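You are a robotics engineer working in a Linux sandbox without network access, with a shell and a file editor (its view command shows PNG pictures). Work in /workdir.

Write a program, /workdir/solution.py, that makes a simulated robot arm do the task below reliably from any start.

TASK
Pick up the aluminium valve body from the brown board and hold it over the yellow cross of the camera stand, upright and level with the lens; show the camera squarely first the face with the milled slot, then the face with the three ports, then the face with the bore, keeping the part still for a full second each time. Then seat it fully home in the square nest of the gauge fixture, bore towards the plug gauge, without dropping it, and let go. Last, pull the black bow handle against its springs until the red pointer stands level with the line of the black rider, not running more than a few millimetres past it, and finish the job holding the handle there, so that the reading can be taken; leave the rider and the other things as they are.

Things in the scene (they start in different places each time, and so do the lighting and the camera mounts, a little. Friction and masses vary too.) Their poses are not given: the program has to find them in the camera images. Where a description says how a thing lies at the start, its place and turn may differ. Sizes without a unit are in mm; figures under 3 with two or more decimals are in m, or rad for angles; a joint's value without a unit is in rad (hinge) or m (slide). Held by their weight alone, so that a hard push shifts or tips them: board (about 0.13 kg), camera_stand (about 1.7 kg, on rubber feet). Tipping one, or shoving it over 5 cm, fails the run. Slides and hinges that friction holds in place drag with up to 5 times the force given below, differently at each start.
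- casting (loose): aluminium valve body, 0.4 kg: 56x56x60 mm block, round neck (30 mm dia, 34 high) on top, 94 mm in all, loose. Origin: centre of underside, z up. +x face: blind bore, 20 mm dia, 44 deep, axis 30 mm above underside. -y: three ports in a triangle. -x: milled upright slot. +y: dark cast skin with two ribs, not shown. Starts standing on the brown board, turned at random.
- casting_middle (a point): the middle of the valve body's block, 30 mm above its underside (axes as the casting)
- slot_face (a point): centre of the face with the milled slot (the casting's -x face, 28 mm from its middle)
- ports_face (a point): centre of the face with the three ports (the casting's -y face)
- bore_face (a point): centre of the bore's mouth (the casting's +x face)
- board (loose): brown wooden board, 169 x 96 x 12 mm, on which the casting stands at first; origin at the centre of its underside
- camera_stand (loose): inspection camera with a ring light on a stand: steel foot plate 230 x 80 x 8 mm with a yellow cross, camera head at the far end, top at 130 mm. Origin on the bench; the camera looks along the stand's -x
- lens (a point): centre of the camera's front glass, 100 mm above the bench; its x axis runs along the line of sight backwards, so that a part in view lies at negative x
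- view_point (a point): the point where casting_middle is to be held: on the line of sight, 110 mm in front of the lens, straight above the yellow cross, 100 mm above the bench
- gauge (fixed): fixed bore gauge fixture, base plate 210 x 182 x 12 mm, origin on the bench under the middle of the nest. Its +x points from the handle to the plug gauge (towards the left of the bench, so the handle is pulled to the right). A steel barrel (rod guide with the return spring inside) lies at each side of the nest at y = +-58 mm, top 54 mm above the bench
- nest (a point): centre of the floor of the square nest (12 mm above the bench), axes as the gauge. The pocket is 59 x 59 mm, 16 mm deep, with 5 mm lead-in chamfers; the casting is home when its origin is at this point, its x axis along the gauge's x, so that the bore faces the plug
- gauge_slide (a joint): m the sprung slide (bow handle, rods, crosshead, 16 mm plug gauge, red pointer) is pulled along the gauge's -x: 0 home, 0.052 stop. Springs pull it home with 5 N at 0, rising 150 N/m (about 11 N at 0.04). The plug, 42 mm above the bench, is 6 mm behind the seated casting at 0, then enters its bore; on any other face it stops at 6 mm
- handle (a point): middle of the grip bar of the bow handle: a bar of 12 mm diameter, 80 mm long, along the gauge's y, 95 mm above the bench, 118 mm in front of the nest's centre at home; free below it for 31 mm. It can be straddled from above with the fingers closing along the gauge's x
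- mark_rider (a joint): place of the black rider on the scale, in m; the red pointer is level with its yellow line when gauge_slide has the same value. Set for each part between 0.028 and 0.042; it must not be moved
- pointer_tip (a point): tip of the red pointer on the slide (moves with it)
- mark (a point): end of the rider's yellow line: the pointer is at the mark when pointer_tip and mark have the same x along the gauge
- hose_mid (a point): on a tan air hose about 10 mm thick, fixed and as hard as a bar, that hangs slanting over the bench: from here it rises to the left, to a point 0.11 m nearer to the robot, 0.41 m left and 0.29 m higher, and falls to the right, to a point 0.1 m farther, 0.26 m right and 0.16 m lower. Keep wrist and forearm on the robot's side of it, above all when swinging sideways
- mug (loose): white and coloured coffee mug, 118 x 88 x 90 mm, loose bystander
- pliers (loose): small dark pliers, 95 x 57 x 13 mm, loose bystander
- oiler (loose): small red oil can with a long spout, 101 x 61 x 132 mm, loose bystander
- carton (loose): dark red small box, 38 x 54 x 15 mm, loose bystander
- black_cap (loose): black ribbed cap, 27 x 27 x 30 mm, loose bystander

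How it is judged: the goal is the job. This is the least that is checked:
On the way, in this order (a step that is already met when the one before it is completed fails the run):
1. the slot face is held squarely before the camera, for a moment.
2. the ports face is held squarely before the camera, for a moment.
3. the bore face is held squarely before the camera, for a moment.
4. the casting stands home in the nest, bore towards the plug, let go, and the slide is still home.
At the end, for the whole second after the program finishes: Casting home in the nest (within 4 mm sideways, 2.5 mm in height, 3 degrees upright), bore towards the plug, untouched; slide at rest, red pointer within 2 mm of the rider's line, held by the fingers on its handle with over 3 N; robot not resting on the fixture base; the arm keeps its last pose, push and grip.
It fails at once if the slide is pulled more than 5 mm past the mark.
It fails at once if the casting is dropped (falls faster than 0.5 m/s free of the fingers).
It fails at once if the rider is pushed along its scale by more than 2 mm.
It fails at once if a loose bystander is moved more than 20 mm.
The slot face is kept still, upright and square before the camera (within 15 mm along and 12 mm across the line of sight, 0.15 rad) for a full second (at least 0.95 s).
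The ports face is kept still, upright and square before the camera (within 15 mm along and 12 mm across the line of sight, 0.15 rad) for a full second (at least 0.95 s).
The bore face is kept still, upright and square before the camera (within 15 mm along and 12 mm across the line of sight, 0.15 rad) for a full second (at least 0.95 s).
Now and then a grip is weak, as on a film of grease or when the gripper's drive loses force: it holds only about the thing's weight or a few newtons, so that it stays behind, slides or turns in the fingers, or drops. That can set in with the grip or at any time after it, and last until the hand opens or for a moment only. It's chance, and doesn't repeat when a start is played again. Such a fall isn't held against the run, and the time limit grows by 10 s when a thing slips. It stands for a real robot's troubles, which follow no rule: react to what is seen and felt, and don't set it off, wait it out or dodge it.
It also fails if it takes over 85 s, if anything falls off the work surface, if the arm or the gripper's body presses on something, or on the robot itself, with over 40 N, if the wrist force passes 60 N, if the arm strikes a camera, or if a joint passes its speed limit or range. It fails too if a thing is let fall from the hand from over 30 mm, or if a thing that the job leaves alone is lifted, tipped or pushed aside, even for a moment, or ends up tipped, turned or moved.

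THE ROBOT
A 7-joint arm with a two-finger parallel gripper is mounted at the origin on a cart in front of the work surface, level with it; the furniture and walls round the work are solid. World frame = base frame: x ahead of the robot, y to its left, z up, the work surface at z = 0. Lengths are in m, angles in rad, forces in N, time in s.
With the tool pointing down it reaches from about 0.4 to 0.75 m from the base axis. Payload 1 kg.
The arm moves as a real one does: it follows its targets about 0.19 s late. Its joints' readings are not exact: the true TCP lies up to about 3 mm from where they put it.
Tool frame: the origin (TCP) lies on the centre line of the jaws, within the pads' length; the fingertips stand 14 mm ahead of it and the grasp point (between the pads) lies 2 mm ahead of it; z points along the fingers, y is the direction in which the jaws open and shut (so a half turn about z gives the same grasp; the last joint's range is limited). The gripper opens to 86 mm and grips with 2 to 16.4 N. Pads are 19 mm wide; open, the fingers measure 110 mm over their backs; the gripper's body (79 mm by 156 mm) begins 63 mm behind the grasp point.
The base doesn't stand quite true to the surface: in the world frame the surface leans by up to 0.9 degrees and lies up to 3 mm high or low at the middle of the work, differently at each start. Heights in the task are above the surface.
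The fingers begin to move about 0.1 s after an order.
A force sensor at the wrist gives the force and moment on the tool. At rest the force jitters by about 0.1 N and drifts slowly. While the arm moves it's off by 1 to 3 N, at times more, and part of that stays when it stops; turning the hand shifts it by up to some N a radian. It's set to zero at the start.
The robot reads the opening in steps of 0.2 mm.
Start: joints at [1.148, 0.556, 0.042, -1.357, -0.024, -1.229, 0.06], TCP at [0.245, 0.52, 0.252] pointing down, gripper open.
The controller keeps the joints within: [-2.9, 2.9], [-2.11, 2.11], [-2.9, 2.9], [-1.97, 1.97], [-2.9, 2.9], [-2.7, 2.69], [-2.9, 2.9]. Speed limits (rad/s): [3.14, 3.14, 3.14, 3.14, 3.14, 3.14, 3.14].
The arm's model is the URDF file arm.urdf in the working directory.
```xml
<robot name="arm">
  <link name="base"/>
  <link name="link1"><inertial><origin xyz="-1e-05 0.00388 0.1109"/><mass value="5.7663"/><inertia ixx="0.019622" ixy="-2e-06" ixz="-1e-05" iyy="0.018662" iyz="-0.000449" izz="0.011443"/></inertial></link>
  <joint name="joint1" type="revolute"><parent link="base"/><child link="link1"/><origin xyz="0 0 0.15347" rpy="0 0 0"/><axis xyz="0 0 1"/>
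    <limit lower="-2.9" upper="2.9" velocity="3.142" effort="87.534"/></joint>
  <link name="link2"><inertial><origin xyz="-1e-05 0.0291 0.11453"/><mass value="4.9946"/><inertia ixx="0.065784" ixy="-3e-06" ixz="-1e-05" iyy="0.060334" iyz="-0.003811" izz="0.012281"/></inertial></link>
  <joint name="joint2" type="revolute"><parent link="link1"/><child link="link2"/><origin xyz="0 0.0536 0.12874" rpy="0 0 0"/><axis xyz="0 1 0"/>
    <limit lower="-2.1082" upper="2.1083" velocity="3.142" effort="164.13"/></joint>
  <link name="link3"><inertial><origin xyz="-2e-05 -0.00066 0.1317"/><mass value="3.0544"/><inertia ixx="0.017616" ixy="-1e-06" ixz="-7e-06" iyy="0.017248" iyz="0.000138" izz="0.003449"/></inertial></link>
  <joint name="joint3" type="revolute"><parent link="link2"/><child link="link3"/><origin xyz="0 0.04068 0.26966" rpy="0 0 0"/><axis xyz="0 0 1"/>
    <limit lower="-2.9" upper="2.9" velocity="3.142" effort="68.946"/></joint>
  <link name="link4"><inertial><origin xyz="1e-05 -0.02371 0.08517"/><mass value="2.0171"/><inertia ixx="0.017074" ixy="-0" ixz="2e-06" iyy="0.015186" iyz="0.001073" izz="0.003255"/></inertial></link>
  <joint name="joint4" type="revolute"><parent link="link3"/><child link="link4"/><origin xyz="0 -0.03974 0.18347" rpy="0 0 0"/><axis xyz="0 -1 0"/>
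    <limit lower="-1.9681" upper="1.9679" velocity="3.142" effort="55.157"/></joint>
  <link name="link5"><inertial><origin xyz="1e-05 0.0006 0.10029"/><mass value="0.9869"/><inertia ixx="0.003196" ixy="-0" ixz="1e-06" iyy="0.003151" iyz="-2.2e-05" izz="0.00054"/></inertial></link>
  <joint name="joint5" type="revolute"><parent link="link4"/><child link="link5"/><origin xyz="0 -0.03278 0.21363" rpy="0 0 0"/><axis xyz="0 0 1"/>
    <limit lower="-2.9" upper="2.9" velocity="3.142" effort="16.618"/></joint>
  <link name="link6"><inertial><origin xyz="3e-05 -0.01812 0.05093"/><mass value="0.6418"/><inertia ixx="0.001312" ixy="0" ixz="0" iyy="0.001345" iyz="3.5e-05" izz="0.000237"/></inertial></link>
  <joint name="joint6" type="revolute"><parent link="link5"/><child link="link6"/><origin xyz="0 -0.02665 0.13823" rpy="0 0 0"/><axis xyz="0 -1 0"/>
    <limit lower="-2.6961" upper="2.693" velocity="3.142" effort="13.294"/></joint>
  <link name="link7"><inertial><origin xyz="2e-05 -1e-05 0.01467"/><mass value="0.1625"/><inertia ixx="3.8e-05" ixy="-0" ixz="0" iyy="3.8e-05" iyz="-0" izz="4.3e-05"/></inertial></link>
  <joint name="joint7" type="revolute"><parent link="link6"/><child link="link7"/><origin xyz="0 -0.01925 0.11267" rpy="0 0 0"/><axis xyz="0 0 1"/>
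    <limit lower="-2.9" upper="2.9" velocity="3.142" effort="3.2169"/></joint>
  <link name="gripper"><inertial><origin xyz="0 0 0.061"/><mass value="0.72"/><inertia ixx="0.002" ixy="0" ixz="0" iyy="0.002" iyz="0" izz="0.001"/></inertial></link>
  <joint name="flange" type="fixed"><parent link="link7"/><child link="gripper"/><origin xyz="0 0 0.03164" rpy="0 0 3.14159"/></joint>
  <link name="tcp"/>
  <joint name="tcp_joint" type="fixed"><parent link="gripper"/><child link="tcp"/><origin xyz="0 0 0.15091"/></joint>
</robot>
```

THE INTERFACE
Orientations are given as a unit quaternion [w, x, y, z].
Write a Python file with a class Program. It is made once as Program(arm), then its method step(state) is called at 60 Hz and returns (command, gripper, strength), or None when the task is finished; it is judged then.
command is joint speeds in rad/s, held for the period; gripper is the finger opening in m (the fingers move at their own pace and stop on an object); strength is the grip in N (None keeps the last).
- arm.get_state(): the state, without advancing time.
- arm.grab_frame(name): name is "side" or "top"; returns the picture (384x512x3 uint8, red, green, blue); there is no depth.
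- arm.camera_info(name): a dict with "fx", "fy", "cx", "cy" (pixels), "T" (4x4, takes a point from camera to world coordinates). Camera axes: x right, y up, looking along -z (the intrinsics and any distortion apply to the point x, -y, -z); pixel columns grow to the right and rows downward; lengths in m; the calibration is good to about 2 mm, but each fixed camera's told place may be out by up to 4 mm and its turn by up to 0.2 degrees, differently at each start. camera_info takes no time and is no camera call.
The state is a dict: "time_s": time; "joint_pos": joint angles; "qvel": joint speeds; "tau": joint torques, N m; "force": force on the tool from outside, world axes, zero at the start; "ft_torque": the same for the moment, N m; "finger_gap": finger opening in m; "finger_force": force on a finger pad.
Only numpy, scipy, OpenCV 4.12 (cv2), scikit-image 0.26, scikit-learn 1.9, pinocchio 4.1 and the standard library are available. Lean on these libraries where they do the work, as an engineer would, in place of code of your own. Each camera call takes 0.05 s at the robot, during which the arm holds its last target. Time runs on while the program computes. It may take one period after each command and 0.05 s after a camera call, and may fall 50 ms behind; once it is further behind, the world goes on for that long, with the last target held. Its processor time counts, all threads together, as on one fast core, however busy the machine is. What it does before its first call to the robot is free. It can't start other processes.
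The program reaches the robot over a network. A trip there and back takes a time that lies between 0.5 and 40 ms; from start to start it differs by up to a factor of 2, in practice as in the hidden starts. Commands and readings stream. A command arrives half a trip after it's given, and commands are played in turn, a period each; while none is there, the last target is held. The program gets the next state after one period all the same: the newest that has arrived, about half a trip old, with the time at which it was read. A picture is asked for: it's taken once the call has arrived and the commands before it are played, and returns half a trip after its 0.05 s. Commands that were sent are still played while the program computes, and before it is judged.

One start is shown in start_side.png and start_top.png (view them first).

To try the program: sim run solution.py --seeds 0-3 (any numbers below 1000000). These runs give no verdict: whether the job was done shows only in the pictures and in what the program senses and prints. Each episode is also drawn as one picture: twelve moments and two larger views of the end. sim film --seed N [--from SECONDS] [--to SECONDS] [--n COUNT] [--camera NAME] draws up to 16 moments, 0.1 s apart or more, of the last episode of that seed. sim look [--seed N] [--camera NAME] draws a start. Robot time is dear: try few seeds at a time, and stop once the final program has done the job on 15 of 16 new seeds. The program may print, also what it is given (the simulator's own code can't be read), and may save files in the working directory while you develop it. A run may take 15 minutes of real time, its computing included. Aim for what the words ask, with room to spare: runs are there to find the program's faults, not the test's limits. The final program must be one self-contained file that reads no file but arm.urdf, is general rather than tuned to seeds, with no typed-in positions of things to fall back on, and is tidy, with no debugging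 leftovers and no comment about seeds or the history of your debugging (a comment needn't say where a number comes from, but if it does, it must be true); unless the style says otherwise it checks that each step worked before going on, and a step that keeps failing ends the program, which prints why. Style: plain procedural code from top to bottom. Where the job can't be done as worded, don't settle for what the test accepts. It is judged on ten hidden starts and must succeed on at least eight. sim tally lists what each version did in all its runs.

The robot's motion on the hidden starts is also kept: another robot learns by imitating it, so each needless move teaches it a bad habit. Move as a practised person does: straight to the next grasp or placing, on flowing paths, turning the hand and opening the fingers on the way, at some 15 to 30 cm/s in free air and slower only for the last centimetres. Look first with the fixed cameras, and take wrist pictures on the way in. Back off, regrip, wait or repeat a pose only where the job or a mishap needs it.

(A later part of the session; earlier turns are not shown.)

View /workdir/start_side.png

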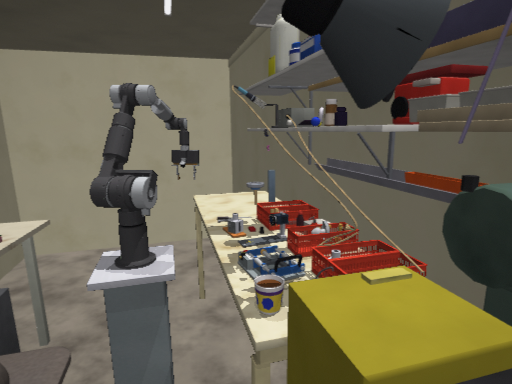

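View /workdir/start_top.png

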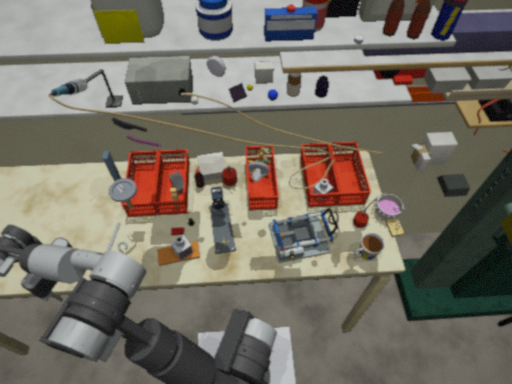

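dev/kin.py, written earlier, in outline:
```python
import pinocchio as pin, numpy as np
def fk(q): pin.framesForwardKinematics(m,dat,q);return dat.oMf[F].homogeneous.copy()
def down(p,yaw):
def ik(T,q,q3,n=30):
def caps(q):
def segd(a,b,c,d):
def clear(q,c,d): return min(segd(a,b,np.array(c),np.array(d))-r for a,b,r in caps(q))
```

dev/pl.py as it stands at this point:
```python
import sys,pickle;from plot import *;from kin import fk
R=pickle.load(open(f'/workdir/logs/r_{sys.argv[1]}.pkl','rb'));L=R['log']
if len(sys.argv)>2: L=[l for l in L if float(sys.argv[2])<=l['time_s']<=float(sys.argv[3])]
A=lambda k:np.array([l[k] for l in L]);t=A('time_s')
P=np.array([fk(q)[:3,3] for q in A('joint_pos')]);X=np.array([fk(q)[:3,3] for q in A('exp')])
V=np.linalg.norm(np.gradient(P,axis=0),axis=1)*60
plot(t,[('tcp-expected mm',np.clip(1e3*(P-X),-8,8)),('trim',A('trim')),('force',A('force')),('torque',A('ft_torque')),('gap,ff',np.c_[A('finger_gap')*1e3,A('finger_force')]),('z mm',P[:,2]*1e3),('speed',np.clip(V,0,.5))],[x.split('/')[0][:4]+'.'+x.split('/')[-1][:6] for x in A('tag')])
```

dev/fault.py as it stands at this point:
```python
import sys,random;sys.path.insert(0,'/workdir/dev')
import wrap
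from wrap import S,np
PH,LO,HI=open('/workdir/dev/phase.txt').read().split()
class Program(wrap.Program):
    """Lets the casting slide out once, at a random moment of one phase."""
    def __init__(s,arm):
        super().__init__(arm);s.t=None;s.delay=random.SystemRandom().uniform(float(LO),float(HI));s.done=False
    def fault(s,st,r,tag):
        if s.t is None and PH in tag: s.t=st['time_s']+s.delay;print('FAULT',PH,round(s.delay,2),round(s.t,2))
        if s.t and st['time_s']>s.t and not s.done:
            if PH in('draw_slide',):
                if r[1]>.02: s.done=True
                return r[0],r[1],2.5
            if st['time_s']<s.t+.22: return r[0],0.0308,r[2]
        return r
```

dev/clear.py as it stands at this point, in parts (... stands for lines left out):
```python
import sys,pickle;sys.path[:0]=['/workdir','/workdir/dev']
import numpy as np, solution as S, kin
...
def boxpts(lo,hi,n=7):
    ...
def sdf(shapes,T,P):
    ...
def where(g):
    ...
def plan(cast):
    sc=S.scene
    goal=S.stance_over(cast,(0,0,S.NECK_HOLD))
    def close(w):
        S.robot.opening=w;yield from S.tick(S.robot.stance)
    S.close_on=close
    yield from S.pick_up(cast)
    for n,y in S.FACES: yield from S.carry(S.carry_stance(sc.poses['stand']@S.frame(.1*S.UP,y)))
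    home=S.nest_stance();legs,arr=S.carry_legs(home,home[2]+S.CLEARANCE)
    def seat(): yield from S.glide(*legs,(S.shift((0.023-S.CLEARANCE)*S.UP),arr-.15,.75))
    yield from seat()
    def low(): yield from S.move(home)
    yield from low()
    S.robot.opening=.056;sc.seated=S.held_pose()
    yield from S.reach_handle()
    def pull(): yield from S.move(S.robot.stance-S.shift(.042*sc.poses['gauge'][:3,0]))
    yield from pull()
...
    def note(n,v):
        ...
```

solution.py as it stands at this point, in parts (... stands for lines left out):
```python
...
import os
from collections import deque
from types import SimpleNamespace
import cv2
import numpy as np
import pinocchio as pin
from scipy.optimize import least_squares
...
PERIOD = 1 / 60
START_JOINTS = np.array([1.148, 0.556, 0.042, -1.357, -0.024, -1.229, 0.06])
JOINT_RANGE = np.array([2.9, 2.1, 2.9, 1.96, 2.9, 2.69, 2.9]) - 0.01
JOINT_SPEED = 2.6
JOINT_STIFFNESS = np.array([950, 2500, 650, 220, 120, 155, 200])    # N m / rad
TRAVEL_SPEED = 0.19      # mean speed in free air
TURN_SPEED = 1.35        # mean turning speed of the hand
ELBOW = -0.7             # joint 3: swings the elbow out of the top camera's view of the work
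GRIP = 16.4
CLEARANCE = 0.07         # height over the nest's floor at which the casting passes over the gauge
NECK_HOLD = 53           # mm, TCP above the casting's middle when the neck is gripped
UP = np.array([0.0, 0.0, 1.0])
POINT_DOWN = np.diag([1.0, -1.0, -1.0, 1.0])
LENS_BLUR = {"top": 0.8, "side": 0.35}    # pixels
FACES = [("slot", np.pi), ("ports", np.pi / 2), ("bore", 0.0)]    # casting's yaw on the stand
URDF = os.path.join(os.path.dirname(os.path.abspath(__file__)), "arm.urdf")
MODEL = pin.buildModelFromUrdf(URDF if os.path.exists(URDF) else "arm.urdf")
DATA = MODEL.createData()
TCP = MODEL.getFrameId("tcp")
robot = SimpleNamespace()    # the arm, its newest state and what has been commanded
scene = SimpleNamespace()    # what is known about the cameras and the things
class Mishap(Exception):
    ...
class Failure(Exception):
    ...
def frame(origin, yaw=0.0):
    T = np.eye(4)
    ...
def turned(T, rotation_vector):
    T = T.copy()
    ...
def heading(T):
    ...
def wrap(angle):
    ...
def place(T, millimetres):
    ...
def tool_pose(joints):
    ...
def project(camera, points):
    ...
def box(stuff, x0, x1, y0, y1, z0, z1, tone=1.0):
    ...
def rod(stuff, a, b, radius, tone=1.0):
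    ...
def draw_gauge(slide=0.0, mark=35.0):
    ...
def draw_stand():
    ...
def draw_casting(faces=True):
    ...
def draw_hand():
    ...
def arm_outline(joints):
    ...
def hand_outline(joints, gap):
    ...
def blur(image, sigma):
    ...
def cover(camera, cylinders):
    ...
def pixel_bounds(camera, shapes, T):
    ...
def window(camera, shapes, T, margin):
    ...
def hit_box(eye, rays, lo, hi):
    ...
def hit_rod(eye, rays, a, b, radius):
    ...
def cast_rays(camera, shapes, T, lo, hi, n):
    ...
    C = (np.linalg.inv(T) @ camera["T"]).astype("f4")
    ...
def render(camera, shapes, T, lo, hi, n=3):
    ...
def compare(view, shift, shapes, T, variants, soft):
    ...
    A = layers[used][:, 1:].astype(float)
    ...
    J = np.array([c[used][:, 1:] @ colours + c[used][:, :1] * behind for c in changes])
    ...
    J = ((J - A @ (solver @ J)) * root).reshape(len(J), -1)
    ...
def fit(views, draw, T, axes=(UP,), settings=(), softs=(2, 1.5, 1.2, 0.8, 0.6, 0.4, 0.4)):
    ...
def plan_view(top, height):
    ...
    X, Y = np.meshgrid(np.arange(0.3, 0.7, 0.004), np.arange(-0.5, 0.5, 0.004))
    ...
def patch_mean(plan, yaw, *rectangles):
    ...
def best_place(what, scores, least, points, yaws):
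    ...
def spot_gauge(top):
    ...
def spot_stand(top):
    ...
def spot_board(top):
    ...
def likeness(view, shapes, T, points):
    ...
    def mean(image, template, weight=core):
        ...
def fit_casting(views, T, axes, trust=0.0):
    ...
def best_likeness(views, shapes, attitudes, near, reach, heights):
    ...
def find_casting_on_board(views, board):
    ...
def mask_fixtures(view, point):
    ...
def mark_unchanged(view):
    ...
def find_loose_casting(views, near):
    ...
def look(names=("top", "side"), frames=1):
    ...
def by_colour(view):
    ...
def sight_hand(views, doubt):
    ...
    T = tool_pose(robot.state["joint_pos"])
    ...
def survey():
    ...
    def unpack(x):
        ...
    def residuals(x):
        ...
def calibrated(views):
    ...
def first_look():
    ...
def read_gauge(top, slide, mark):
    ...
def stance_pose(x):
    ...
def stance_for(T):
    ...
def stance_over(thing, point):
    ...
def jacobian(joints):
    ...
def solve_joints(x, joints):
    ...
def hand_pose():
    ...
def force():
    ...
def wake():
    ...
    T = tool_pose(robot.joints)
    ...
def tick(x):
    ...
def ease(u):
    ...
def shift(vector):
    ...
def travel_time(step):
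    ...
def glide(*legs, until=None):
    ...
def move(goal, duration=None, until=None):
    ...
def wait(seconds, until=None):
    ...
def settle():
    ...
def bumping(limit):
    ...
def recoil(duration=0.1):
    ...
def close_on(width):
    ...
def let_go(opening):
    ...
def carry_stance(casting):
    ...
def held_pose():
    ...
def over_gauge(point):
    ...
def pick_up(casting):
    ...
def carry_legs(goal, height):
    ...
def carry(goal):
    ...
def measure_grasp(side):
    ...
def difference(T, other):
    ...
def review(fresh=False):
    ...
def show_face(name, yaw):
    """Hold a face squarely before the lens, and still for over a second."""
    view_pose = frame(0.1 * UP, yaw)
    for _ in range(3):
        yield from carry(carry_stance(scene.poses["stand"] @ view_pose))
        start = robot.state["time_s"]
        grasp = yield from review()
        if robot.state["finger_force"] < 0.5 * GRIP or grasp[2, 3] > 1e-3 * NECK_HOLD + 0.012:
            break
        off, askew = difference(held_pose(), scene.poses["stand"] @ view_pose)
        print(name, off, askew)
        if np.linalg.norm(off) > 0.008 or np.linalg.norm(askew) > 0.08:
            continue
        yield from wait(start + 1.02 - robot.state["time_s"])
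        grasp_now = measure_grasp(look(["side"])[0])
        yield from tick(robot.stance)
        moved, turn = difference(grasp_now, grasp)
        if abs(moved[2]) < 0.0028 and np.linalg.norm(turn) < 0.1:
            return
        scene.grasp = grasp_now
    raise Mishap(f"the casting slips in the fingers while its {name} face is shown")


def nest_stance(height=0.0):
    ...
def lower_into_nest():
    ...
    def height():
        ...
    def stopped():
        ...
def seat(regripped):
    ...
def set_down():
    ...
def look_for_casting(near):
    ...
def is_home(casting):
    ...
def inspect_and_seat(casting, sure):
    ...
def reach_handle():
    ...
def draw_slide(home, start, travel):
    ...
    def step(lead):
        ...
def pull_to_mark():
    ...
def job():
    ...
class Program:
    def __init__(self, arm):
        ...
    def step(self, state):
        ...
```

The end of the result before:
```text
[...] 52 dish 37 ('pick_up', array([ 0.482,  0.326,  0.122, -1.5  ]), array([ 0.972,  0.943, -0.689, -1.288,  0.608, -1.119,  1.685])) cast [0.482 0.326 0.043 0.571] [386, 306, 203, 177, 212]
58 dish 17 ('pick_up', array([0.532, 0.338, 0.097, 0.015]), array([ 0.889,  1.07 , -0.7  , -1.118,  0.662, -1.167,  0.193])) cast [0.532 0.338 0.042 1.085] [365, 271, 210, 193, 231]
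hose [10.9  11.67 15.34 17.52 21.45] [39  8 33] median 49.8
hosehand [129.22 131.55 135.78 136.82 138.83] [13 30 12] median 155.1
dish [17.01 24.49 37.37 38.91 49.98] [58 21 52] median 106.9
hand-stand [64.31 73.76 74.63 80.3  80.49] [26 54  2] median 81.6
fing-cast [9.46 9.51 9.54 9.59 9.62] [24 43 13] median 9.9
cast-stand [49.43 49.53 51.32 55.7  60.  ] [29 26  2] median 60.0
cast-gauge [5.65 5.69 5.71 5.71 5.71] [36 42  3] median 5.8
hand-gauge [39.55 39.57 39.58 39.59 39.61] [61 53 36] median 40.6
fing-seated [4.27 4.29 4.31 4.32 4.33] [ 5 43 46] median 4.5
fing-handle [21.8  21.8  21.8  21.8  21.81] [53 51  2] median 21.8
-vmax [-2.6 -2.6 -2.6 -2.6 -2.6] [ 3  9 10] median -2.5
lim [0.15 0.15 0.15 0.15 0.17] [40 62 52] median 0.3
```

```bash
cd /workdir && export OMP_NUM_THREADS=1 OPENBLAS_NUM_THREADS=1 && sed -i 's/    def low(): yield from S.move(home)/    def low(): yield from S.move(home);yield from S.wait(.6)/' dev/clear.py && python dev/clear.py | grep fing && sim run dev/wrap.py --seeds 39 && sim run dev/wrap.py --seeds 58
```

```text
fing-cast [9.46 9.51 9.54 9.59 9.62] [24 43 13] median 9.9
fing-seated [9.32 9.33 9.36 9.36 9.38] [24  5 43] median 9.5
fing-handle [21.8  21.8  21.8  21.8  21.81] [53 51  2] median 21.8
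seed 39: ran (23.06 s, 1.06 s of it while the program computed)
  peaks (forces smoothed over 0.04 s; joint_speed as a share of its limit): {'wrist_N': 10.4, 'joint_speed': 0.75}
  printed:
    log 3090366885
      grasp [0.1327 0.     0.617 ] [ 0.      0.     -0.0246] [4.88 5.34 5.52 5.61]
    slot [-0.0005 -0.004  -0.    ] [-0.0002 -0.0002  0.0039]
      grasp [0.0389 0.     0.4016] [-0.      0.      0.0074] [4.86 5.35 5.53 5.67]
      grasp [-3.3164  0.     -0.693 ] [-0.0002 -0.0005 -0.0252] [4.91 5.55 5.4  5.42]
    ports [-0.001   0.0013  0.0013] [ 0.0017 -0.0028  0.0062]
      grasp [-0.8848  0.      0.1011] [-0.     -0.0264  0.0199] [4.78 5.38 5.32 5.33]
      grasp [ 0.0143  0.     -0.4919] [ 0.      0.     -0.0008] [4.89 5.43 5.76 5.18]
    bore [-0.0013 -0.0012 -0.002 ] [-0.0025  0.0042  0.0004]
      grasp [ 0.0061  0.     -0.246 ] [ 0.     -0.      0.0222] [4.81 5.37 5.68 5.12]
    seat True [ 0.0003 -0.0007 -0.0007] [0.9898 0.7904 0.3646] -3.9998777195419204
    mark 0.028865825040085315 drawn 0.029397339510497892 seen 0.0004736738773803673 [0.5738 9.663  3.8299]
    END t=20.4 drift [-0.0233 -0.0422  0.0126] left 0.56 gap 0.011596 16.39919176697731
seed 39 drawn, picture: /workdir/pics/film_91_39.png
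1 run
seed 58: ran (24.02 s, 1.18 s of it while the program computed)
  peaks (forces smoothed over 0.04 s; joint_speed as a share of its limit): {'wrist_N': 11.73, 'joint_speed': 0.81}
  printed:
    log 3132097902
      grasp [ 0.7535  0.     -1.7754] [ 0.     -0.      0.0092] [5.37 5.69 5.93 6.13]
    slot [-0.001   0.0007  0.0015] [ 0.0001 -0.0002 -0.0025]
      grasp [ 1.2252  0.     -0.343 ] [-0.     -0.0001 -0.017 ] [5.33 5.59 5.79 6.05]
      grasp [-0.9312  0.     -0.1959] [0.0001 0.0197 0.0118] [5.47 6.28 6.07 6.04]
    ports [-0.0001  0.0024  0.0009] [ 0.0021 -0.0022 -0.0031]
      grasp [-0.7549  0.      0.8094] [ 0.     -0.0308  0.0012] [5.44 6.31 5.9  6.03]
      grasp [-0.5881  0.      0.477 ] [ 0.     -0.     -0.0528] [5.34 5.93 5.94 5.64]
    bore [-0.0012 -0.0005 -0.0011] [-0.0009  0.002   0.0115]
      grasp [ 0.3005  0.     -0.2071] [ 0.     -0.      0.0068] [5.31 5.93 5.96 5.6 ]
    seat True [ 0.0005 -0.0006 -0.0029] [ 1.2724  0.8204 -1.0305] -5.456638866351673
    mark 0.040806080184303956 drawn 0.04140334212633116 seen 0.00028050148872797823 [-2.186  12.0407  2.5553]
    END t=21.3 drift [-0.0117  0.0256 -0.0343] left 0.26 gap 0.011596 16.401654481887817
seed 58 drawn, picture: /workdir/pics/film_92_58.png
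1 run
```

```bash
cd /workdir && export OMP_NUM_THREADS=1 OPENBLAS_NUM_THREADS=1 && cat > dev/hold.py <<'E'
import pickle,numpy as np,sys
sys.path[:0]=['/workdir','/workdir/dev']
from kin import fk
import pinocchio as pin, kin
np.set_printoptions(precision=2,suppress=True,linewidth=200)
for id in sys.argv[1:]:
    R=pickle.load(open(f'/workdir/logs/r_{id}.pkl','rb'));l=R['log']
    t=np.array([x['time_s'] for x in l]);P=np.array([fk(x['joint_pos'])[:3,3] for x in l]);tag=[x['tag'] for x in l]
    V=np.array([ (pin.computeFrameJacobian(kin.m,kin.dat,x['joint_pos'],kin.F,pin.LOCAL_WORLD_ALIGNED)@x['qvel']) for x in l])
    idx=[i for i,g in enumerate(tag) if g.endswith('show_face/wait')]
    for grp in np.split(idx,np.where(np.diff(idx)>1)[0]+1):
        ok=(np.linalg.norm(V[:,:3],axis=1)<.02)&(np.linalg.norm(V[:,3:],axis=1)<.1);a=b=grp[len(grp)//2]
        while ok[a]:a-=1
        while ok[b]:b+=1
        print(id,t[grp[0]].round(2),t[grp[-1]].round(2),'range mm',1e3*np.ptp(P[grp],axis=0),'vmax mm/s %.1f'%(1e3*np.linalg.norm(V[grp,:3],axis=1).max()),'w %.3f'%np.linalg.norm(V[grp,3:],axis=1).max(),'still for %.2f'%(t[b-1]-t[a+1]))
    last=V[-60:];print('  at end (noise) vmax %.1f'%(1e3*np.linalg.norm(last[:,:3],axis=1).max()))
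E
python dev/hold.py 3090366885 3132097902; cd dev; python pl.py 3132097902
```

View /tmp/p.png

```text
3090366885 6.36 7.19 range mm [0.75 0.49 0.99] vmax mm/s 10.7 w 0.023 still for 1.26
3090366885 8.93 9.75 range mm [0.58 0.67 0.71] vmax mm/s 6.8 w 0.011 still for 1.02
3090366885 11.48 12.31 range mm [0.28 0.21 1.23] vmax mm/s 7.3 w 0.018 still for 1.05
  at end (noise) vmax 1.6
3132097902 6.55 7.38 range mm [1.01 1.06 2.15] vmax mm/s 10.3 w 0.023 still for 1.26
3132097902 9.1 9.93 range mm [1.14 1.17 0.96] vmax mm/s 11.5 w 0.022 still for 1.23
3132097902 11.64 12.48 range mm [1.37 1.26 1.39] vmax mm/s 12.2 w 0.024 still for 1.28
  at end (noise) vmax 2.3
```

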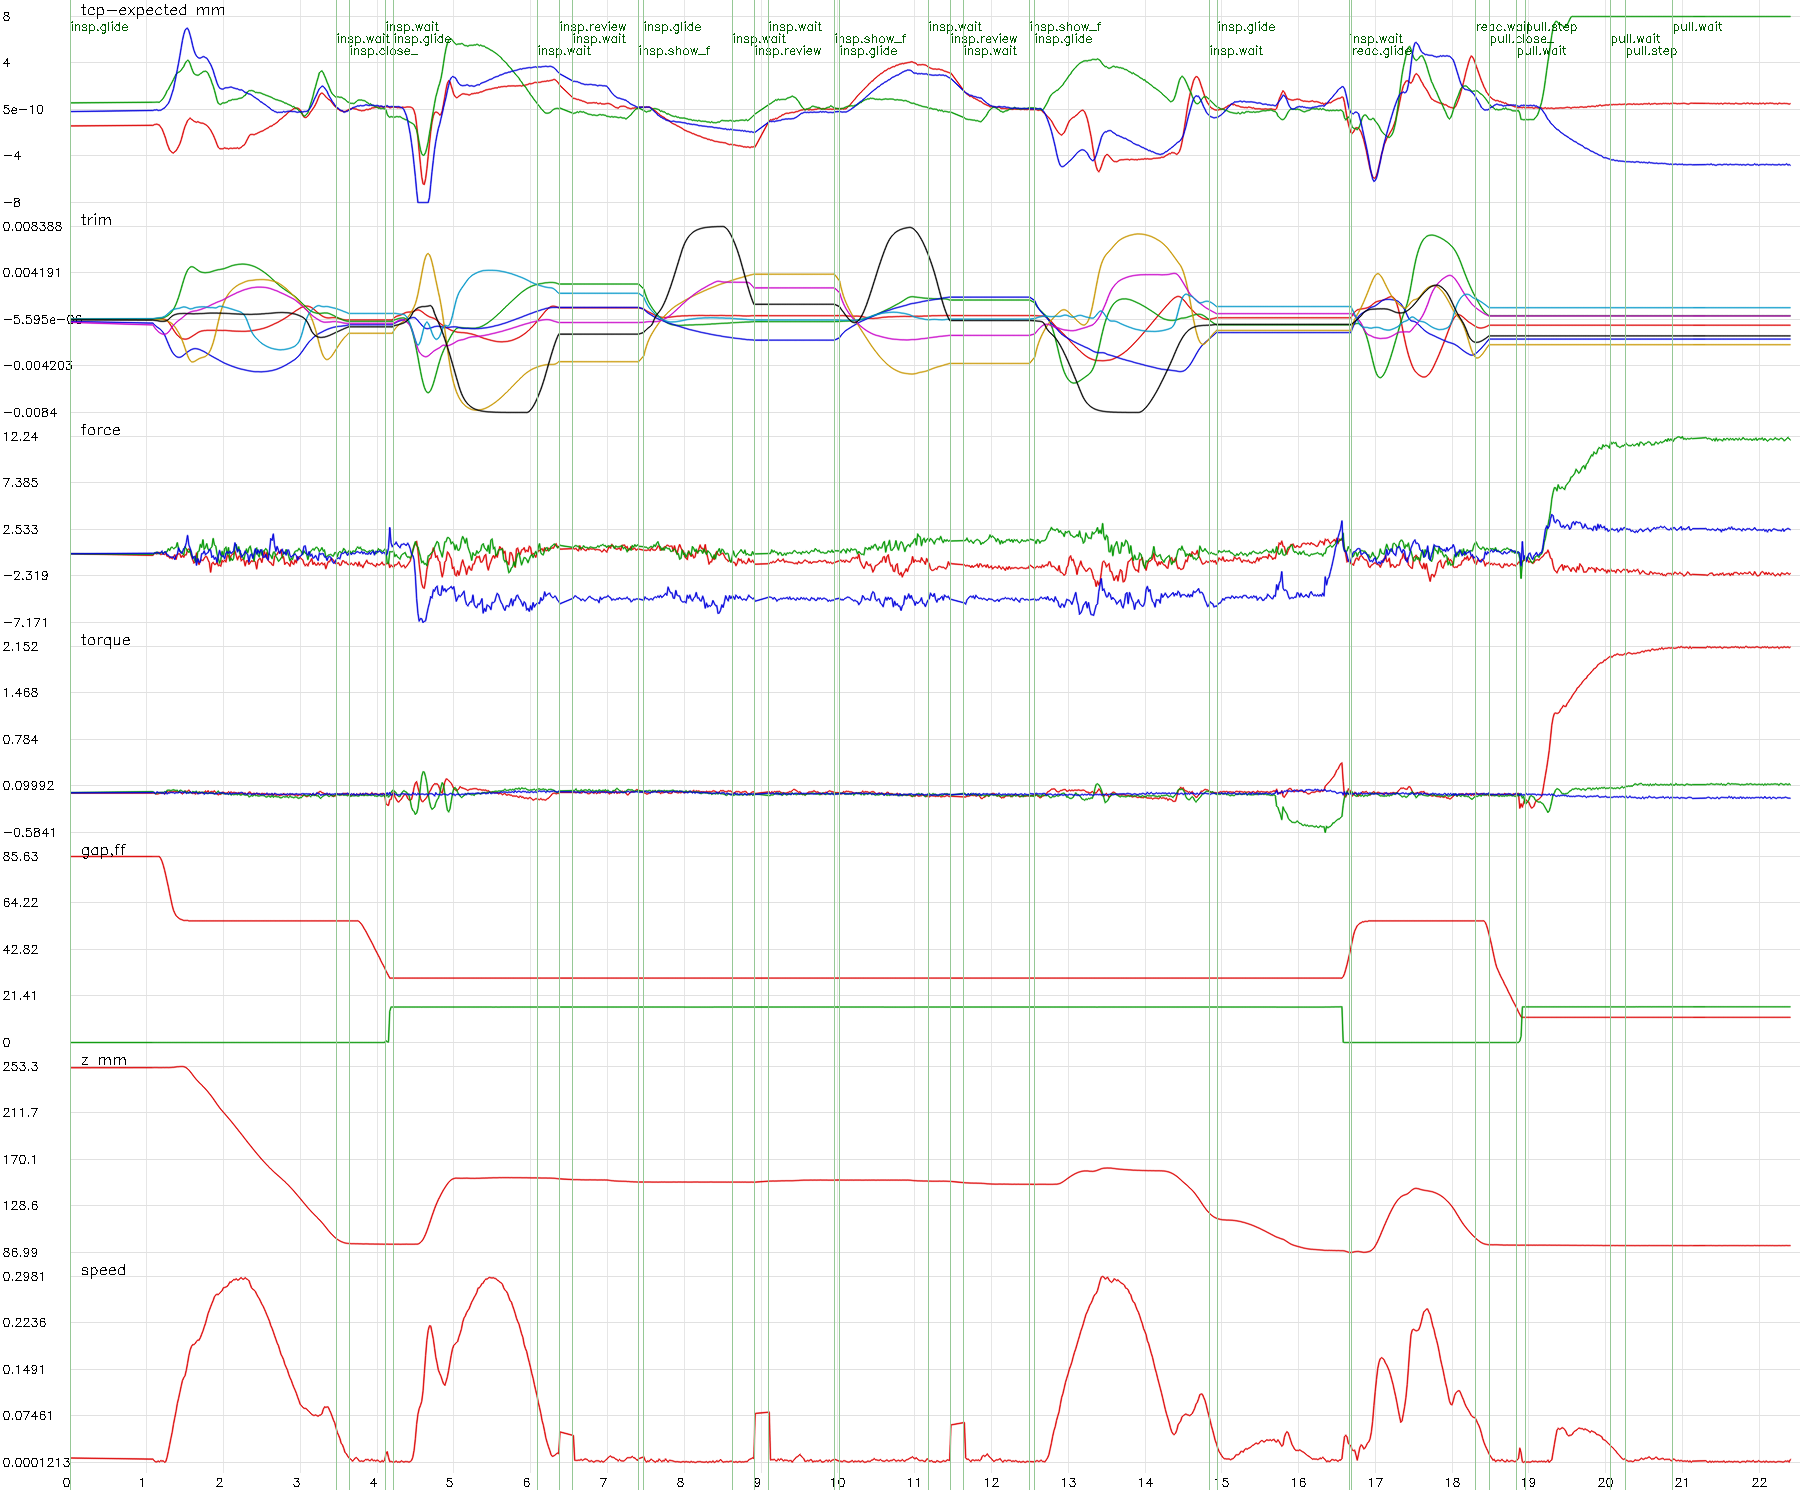

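```bash
cd /workdir && export OMP_NUM_THREADS=1 OPENBLAS_NUM_THREADS=1 && sed -i 's/wait(start + 1.02 - /wait(start + 1.15 - /' solution.py && echo "draw_slide 0.2 1.9" > dev/phase.txt && sim run dev/fault.py --seeds 24-25 | grep -v grasp
```

```text
seed 24: ran (27.16 s, 1.07 s of it while the program computed)
  peaks (forces smoothed over 0.04 s; joint_speed as a share of its limit): {'wrist_N': 11.9, 'joint_speed': 0.79}
  printed:
    log 3195211290
    slot [-0.0006  0.0008  0.0026] [ 0.0006 -0.001   0.0022]
    ports [ 0.      0.0003 -0.0006] [ 0.0006  0.0003 -0.0054]
    bore [ 0.0007 -0.0008  0.0008] [-0.0005 -0.0014 -0.0056]
    seat True [-0.0001 -0.0023 -0.0033] [ 3.4899 -3.4155 -0.5804] -4.792371627603097
    FAULT draw_slide 0.99 20.4
    At 20.4 s the grip gave way; taking the handle anew.
    mark 0.028583920196515927 drawn 0.029170168536420567 seen 0.0006160877572778531 [-6.2686 10.0747 -3.0613]
    END t=24.5 drift [ 0.0352  0.0137 -0.0034] left 0.26 gap 0.011596 16.397888660430908
seed 25: ran (28.0 s, 1.19 s of it while the program computed)
  peaks (forces smoothed over 0.04 s; joint_speed as a share of its limit): {'wrist_N': 17.91, 'joint_speed': 0.75}
  printed:
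    log 3195196419
    slot [-0.0019  0.0004  0.0007] [-0.0002 -0.0001 -0.0207]
    ports [ 0.0023  0.0007 -0.0006] [ 0.001   0.0008 -0.0106]
    bore [-0.0013  0.0012 -0.0034] [-0.0012  0.0045 -0.0008]
    seat True [ 0.0002 -0.0008  0.0003] [0.0595 1.0645 0.096 ] -4.4099664845255315
    FAULT draw_slide 0.4 19.25
    At 19.3 s the grip gave way; taking the handle anew.
    mark 0.035679122185412866 drawn 0.036276875554626824 seen -0.0027286585464980535 [ -3.4739  11.3869 -13.7786]
    mark 0.035679122185412866 drawn 0.03470206419489669 seen -0.0013862918522049058 [-3.3887  9.3805 -7.8246]
    END t=25.3 drift [ 0.0124  0.0331 -0.0201] left -1.35 gap 0.011596 16.394463032484055
seed 24 drawn, picture: /workdir/pics/film_94_24.png
seed 25 drawn, picture: /workdir/pics/film_94_25.png
2 run
```

```bash
cd /workdir/dev && export OMP_NUM_THREADS=1 OPENBLAS_NUM_THREADS=1 && python pl.py 3195196419 17 27 && python - <<'E'
import pickle,numpy as np
from kin import fk
np.set_printoptions(precision=1,suppress=True,linewidth=200)
R=pickle.load(open('../logs/r_3195196419.pkl','rb'));G=R['scene']['poses']['gauge']
for l in R['log']:
    if l['time_s']>18.2 and int(round(l['time_s']*60))%6==0:
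        print('%.2f'%l['time_s'],l['tag'][13:].ljust(24),1e3*(fk(l['joint_pos'])[:3,3]-G[:3,3])@G[:3,:3],1e3*(l['x'][:3]-G[:3,3])@G[:3,:3],l['force']@G[:3,:3],'%.1f %.1f'%(l['finger_gap']*1e3,l['finger_force']))
E
```

View /tmp/p.png

```text
18.30 settle/wait              [-116.3   -1.2   97. ] [-118.   -0.   96.] [ 0.3 -0.2  0. ] 55.3 0.0
18.40 close_on                 [-118.2    0.6   96.6] [-118.   -0.   96.] [-0.1  0.   0.3] 41.9 0.0
18.50 close_on                 [-118.9    1.    96.6] [-118.   -0.   96.] [0.1 0.3 0.1] 31.2 0.0
18.60 close_on                 [-118.7    1.    96.5] [-118.   -0.   96.] [0.  0.1 0. ] 24.5 0.0
18.70 close_on                 [-118.9    1.2   96.5] [-118.   -0.   96.] [0.1 0.2 0.1] 17.6 0.0
18.80 close_on/wait            [-118.2    1.3   96.4] [-118.   -0.   96.] [ 1.   0.3 -1. ] 11.6 16.4
18.90 draw_slide/step          [-118.2    1.4   96.3] [-118.3   -0.    96. ] [ 1.6 -0.2  0.7] 11.6 16.4
19.00 draw_slide/step          [-118.2    1.4   96.3] [-119.8   -0.    96. ] [1.4 0.6 1. ] 11.6 16.4
19.10 draw_slide/step          [-118.3    1.4   96.3] [-122.6   -0.    96. ] [ 4.1 -0.5  4.1] 11.6 16.4
19.20 draw_slide/step          [-119.5    1.4   96.3] [-126.2    0.    96. ] [ 6.4 -0.3  5.3] 11.6 16.4
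19.30 move/glide               [-125.     1.4   96.4] [-129.1    0.    96. ] [ 4.8 -1.   3.6] 18.1 2.4
19.40 move/glide               [-129.5    1.5   96.5] [-128.5    0.    96. ] [ 4.5 -1.3  3.6] 27.0 2.4
19.50 move/glide               [-128.9    1.4   96.4] [-127.4    0.    96. ] [ 5.3 -1.1  4.4] 25.9 2.5
19.60 move/glide               [-128.4    1.4   96.4] [-125.7    0.    96. ] [ 5.3 -1.8  4.1] 24.8 2.5
19.70 move/glide               [-128.5    1.5   96.3] [-123.9   -0.    96. ] [ 5.3 -2.   4. ] 25.0 2.5
19.80 move/glide               [-128.3    1.4   96.3] [-122.   -0.   96.] [ 5.2 -1.7  4. ] 24.8 2.5
19.90 move/glide               [-126.9    1.6   96.1] [-120.2   -0.    96. ] [ 5.2 -2.2  4.5] 21.9 2.5
20.00 move/glide               [-124.5    2.2   94.6] [-118.9   -0.    96. ] [ 5.6 -1.9  4.1] 16.9 2.5
20.10 move/glide               [-123.3    2.5   94.2] [-118.1    0.    96. ] [ 4.7 -1.8  4.9] 14.5 2.5
20.20 settle/wait              [-122.     2.8   93.3] [-118.   -0.   96.] [ 4.6 -1.5  4.3] 12.0 2.4
20.30 settle/wait              [-121.9    2.8   93.3] [-118.   -0.   96.] [ 4.3 -1.8  4. ] 11.8 2.5
20.40 let_go/recoil/move/glide [-120.8    2.8   93.3] [-119.4    1.1   95. ] [ 3.9 -2.3  1.3] 11.6 16.4
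20.50 let_go/recoil/move/glide [-120.9    3.    93.4] [-121.7    2.8   93.3] [ 3.4 -2.  -0.2] 17.8 0.0
20.60 close_on                 [-125.1    6.2   94.3] [-121.8    2.9   93.3] [-0.9  0.7  0.6] 31.0 0.0
20.70 close_on                 [-122.9    4.8   93.5] [-121.8    2.9   93.3] [ 0.6 -0.   0.1] 31.0 0.0
20.80 close_on                 [-123.4    4.9   93.9] [-121.8    2.9   93.3] [ 0.  -0.1 -0.1] 25.0 0.0
20.90 close_on                 [-121.4    5.3   93.6] [-121.8    2.9   93.3] [3.6 1.9 2. ] 18.1 1.5
21.00 close_on/wait            [-119.5    5.3   93.5] [-121.8    2.9   93.3] [6.1 2.1 2. ] 11.6 16.4
21.10 draw_slide/step          [-120.5    5.3   93.6] [-122.1   -0.    96. ] [5.1 1.1 1.3] 11.6 16.4
21.20 draw_slide/step          [-120.5    5.3   93.6] [-123.6    0.    96. ] [5.5 1.7 0.4] 11.6 16.4
21.30 draw_slide/step          [-122.     5.3   93.6] [-126.3    0.    96. ] [ 6.   2.4 -3.9] 11.6 16.4
21.40 draw_slide/step          [-124.     5.3   93.7] [-130.   -0.   96.] [ 6.6  2.5 -8.6] 11.6 16.4
21.50 draw_slide/step          [-126.1    5.4   93.8] [-134.4   -0.    96. ] [  6.9   2.1 -14.3] 11.6 16.4
21.60 draw_slide/step          [-129.2    5.3   93.8] [-139.1    0.    96. ] [  8.    2.3 -14.9] 11.6 16.4
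21.70 draw_slide/step          [-133.6    5.4   93.8] [-143.7   -0.    96. ] [  8.4   2.3 -14.6] 11.6 16.4
21.80 draw_slide/step          [-138.1    5.4   93.8] [-147.8    0.    96. ] [  8.8   2.9 -14.2] 11.6 16.4
21.90 draw_slide/step          [-142.7    5.5   93.8] [-151.2    0.    96. ] [  9.8   2.9 -14.2] 11.6 16.4
22.00 draw_slide/step          [-146.8    5.5   93.9] [-153.6    0.    96. ] [ 10.3   3.  -13.8] 11.6 16.4
22.10 draw_slide/step          [-150.1    5.5   93.9] [-154.7    0.    96. ] [ 10.7   2.7 -14.1] 11.6 16.4
22.20 draw_slide/wait          [-152.4    5.5   93.9] [-154.8    0.    96. ] [ 10.5   2.6 -13.8] 11.6 16.4
22.30 draw_slide/wait          [-153.6    5.6   93.9] [-154.8    0.    96. ] [ 10.9   3.3 -13.8] 11.6 16.4
22.40 draw_slide/step          [-154.     5.5   93.9] [-155.2    0.    96. ] [ 10.8   3.2 -13.9] 11.6 16.4
22.50 draw_slide/step          [-154.1    5.5   93.9] [-155.8    0.    96. ] [ 11.2   3.2 -14.2] 11.6 16.4
22.60 draw_slide/step          [-154.6    5.5   93.9] [-156.4   -0.    96. ] [ 11.3   3.4 -13.5] 11.6 16.4
22.70 draw_slide/step          [-155.2    5.5   93.9] [-156.8    0.    96. ] [ 10.9   3.3 -13.6] 11.6 16.4
22.80 draw_slide/step          [-155.7    5.5   93.9] [-157.2   -0.    96. ] [ 11.1   3.4 -13.5] 11.6 16.4
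22.90 draw_slide/wait          [-156.1    5.5   93.9] [-157.4   -0.    96. ] [ 11.2   3.1 -13.6] 11.6 16.4
23.00 draw_slide/wait          [-156.5    5.5   93.9] [-157.4   -0.    96. ] [ 11.4   3.3 -13.9] 11.6 16.4
23.10 draw_slide/wait          [-156.7    5.5   93.9] [-157.4   -0.    96. ] [ 11.3   3.2 -13.5] 11.6 16.4
23.39 draw_slide/step          [-156.8    5.5   93.9] [-157.   -0.   96.] [ 11.2   3.4 -13.6] 11.6 16.4
23.41 draw_slide/step          [-156.8    5.6   94. ] [-156.9    0.    96. ] [ 11.2   3.3 -13.6] 11.6 16.4
23.49 draw_slide/step          [-156.8    5.5   93.9] [-156.5    0.    96. ] [ 11.3   3.1 -13.7] 11.6 16.4
23.51 draw_slide/step          [-156.7    5.5   93.9] [-156.4    0.    96. ] [ 11.4   3.2 -13.8] 11.6 16.4
23.59 draw_slide/step          [-156.7    5.6   93.9] [-156.1    0.    96. ] [ 11.3   3.2 -13.6] 11.6 16.4
23.61 draw_slide/step          [-156.8    5.5   93.9] [-156.    0.   96.] [ 11.4   2.9 -13.6] 11.6 16.4
23.69 draw_slide/step          [-156.8    5.6   93.9] [-155.6   -0.    96. ] [ 11.4   3.3 -13.7] 11.6 16.4
23.71 draw_slide/step          [-156.7    5.5   93.9] [-155.5   -0.    96. ] [ 11.3   3.4 -13.7] 11.6 16.4
23.79 draw_slide/step          [-156.8    5.5   93.9] [-155.1   -0.    96. ] [ 11.2   3.3 -13.8] 11.6 16.4
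23.81 draw_slide/step          [-156.7    5.5   93.9] [-155.1   -0.    96. ] [ 11.3   3.4 -13.7] 11.6 16.4
23.89 draw_slide/step          [-156.8    5.6   93.9] [-154.7   -0.    96. ] [ 11.3   3.3 -13.6] 11.6 16.4
23.91 draw_slide/step          [-156.7    5.5   93.9] [-154.6    0.    96. ] [ 11.3   3.3 -13.6] 11.6 16.4
23.99 draw_slide/step          [-156.8    5.6   93.9] [-154.2    0.    96. ] [ 11.6   3.3 -13.7] 11.6 16.4
24.01 draw_slide/step          [-156.7    5.5   93.9] [-154.1    0.    96. ] [ 11.4   3.3 -13.7] 11.6 16.4
24.09 draw_slide/step          [-156.8    5.6   93.9] [-153.8   -0.    96. ] [ 11.3   3.  -13.6] 11.6 16.4
24.11 draw_slide/step          [-156.8    5.5   93.9] [-153.7    0.    96. ] [ 11.3   3.1 -13.7] 11.6 16.4
24.19 draw_slide/step          [-156.7    5.5   93.9] [-153.3   -0.    96. ] [ 11.4   3.4 -13.7] 11.6 16.4
24.21 draw_slide/step          [-156.8    5.6   93.9] [-153.2   -0.    96. ] [ 11.3   3.1 -13.7] 11.6 16.4
24.29 draw_slide/step          [-156.7    5.5   93.9] [-152.8   -0.    96. ] [ 10.5   3.3 -13.4] 11.6 16.4
24.31 draw_slide/step          [-156.7    5.5   93.9] [-152.8   -0.    96. ] [ 10.4   3.3 -13.3] 11.6 16.4
24.39 draw_slide/step          [-156.8    5.6   93.9] [-152.4   -0.    96. ] [  9.9   3.1 -13. ] 11.6 16.4
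24.41 draw_slide/step          [-156.7    5.5   93.9] [-152.3    0.    96. ] [ 10.1   2.8 -12.8] 11.6 16.4
24.49 draw_slide/step          [-156.7    5.5   93.9] [-151.9   -0.    96. ] [  9.4   2.9 -12.1] 11.6 16.4
24.51 draw_slide/step          [-156.7    5.6   93.9] [-151.8    0.    96. ] [  9.7   3.  -12.2] 11.6 16.4
24.59 draw_slide/step          [-156.4    5.6   93.9] [-151.5   -0.    96. ] [  9.6   2.8 -11.2] 11.6 16.4
24.61 draw_slide/step          [-156.3    5.5   93.9] [-151.4   -0.    96. ] [  9.7   2.9 -11.1] 11.6 16.4
24.69 draw_slide/step          [-156.1    5.5   93.9] [-151.2   -0.    96. ] [  9.6   2.9 -10.5] 11.6 16.4
24.71 draw_slide/step          [-156.     5.5   93.9] [-151.1    0.    96. ] [  9.7   3.  -10.3] 11.6 16.4
24.79 draw_slide/step          [-155.8    5.5   93.9] [-150.9    0.    96. ] [ 9.8  2.9 -9.7] 11.6 16.4
24.81 draw_slide/step          [-155.8    5.6   93.9] [-150.8   -0.    96. ] [ 9.5  3.  -9.6] 11.6 16.4
24.89 draw_slide/step          [-155.6    5.6   93.8] [-150.6   -0.    96. ] [ 9.5  3.  -9.1] 11.6 16.4
24.91 draw_slide/step          [-155.5    5.5   93.9] [-150.6    0.    96. ] [ 9.4  3.3 -8.8] 11.6 16.4
24.99 draw_slide/wait          [-155.4    5.5   93.9] [-150.6    0.    96. ] [ 9.7  3.2 -8.4] 11.6 16.4
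25.01 draw_slide/wait          [-155.3    5.5   93.8] [-150.6    0.    96. ] [ 9.2  3.1 -8.3] 11.6 16.4
25.09 draw_slide/wait          [-155.2    5.5   93.8] [-150.6    0.    96. ] [ 9.5  3.3 -8. ] 11.6 16.4
25.11 draw_slide/wait          [-155.2    5.5   93.8] [-150.6    0.    96. ] [ 9.5  3.1 -7.9] 11.6 16.4
25.29 wait                     [-155.2    5.5   93.9] [-150.6    0.    96. ] [ 9.5  3.2 -7.6] 11.6 16.4
25.31 wait                     [-155.1    5.5   93.8] [-150.6    0.    96. ] [ 9.4  3.2 -7.8] 11.6 16.4
25.39 wait                     [-155.1    5.5   93.8] [-150.6    0.    96. ] [ 9.4  3.2 -7.9] 11.6 16.4
25.41 wait                     [-155.2    5.5   93.8] [-150.6    0.    96. ] [ 9.2  3.1 -7.7] 11.6 16.4
25.49 wait                     [-155.2    5.5   93.8] [-150.6    0.    96. ] [ 9.4  3.2 -7.8] 11.6 16.4
25.51 wait                     [-155.1    5.5   93.8] [-150.6    0.    96. ] [ 9.3  3.1 -7.5] 11.6 16.4
25.59 wait                     [-155.1    5.5   93.8] [-150.6    0.    96. ] [ 9.3  3.3 -7.8] 11.6 16.4
25.61 wait                     [-155.2    5.5   93.8] [-150.6    0.    96. ] [ 9.2  3.4 -7.7] 11.6 16.4
25.69 wait                     [-155.2    5.6   93.8] [-150.6    0.    96. ] [ 9.2  3.2 -7.7] 11.6 16.4
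25.71 wait                     [-155.2    5.6   93.8] [-150.6    0.    96. ] [ 9.2  3.1 -7.8] 11.6 16.4
25.79 wait                     [-155.2    5.6   93.8] [-150.6    0.    96. ] [ 9.4  3.1 -7.8] 11.6 16.4
25.81 wait                     [-155.2    5.6   93.8] [-150.6    0.    96. ] [ 9.5  3.  -7.9] 11.6 16.4
25.89 wait                     [-155.1    5.5   93.8] [-150.6    0.    96. ] [ 9.2  3.2 -7.9] 11.6 16.4
25.91 wait                     [-155.2    5.5   93.8] [-150.6    0.    96. ] [ 9.5  3.1 -7.7] 11.6 16.4
25.99 wait                     [-155.1    5.5   93.8] [-150.6    0.    96. ] [ 9.5  3.2 -7.8] 11.6 16.4
26.01 wait                     [-155.1    5.5   93.8] [-150.6    0.    96. ] [ 9.2  3.1 -7.8] 11.6 16.4
26.09 wait                     [-155.2    5.5   93.8] [-150.6    0.    96. ] [ 9.4  3.1 -7.7] 11.6 16.4
26.11 wait                     [-155.1    5.6   93.8] [-150.6    0.    96. ] [ 9.5  3.2 -7.9] 11.6 16.4
26.19 wait                     [-155.2    5.6   93.8] [-150.6    0.    96. ] [ 9.4  3.2 -7.8] 11.6 16.4
26.21 wait                     [-155.2    5.6   93.8] [-150.6    0.    96. ] [ 9.5  3.3 -7.7] 11.6 16.4
26.29 wait                     [-155.2    5.6   93.8] [-150.6    0.    96. ] [ 9.5  3.2 -7.8] 11.6 16.4
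26.31 wait                     [-155.1    5.5   93.8] [-150.6    0.    96. ] [ 9.3  3.1 -7.9] 11.6 16.4
```

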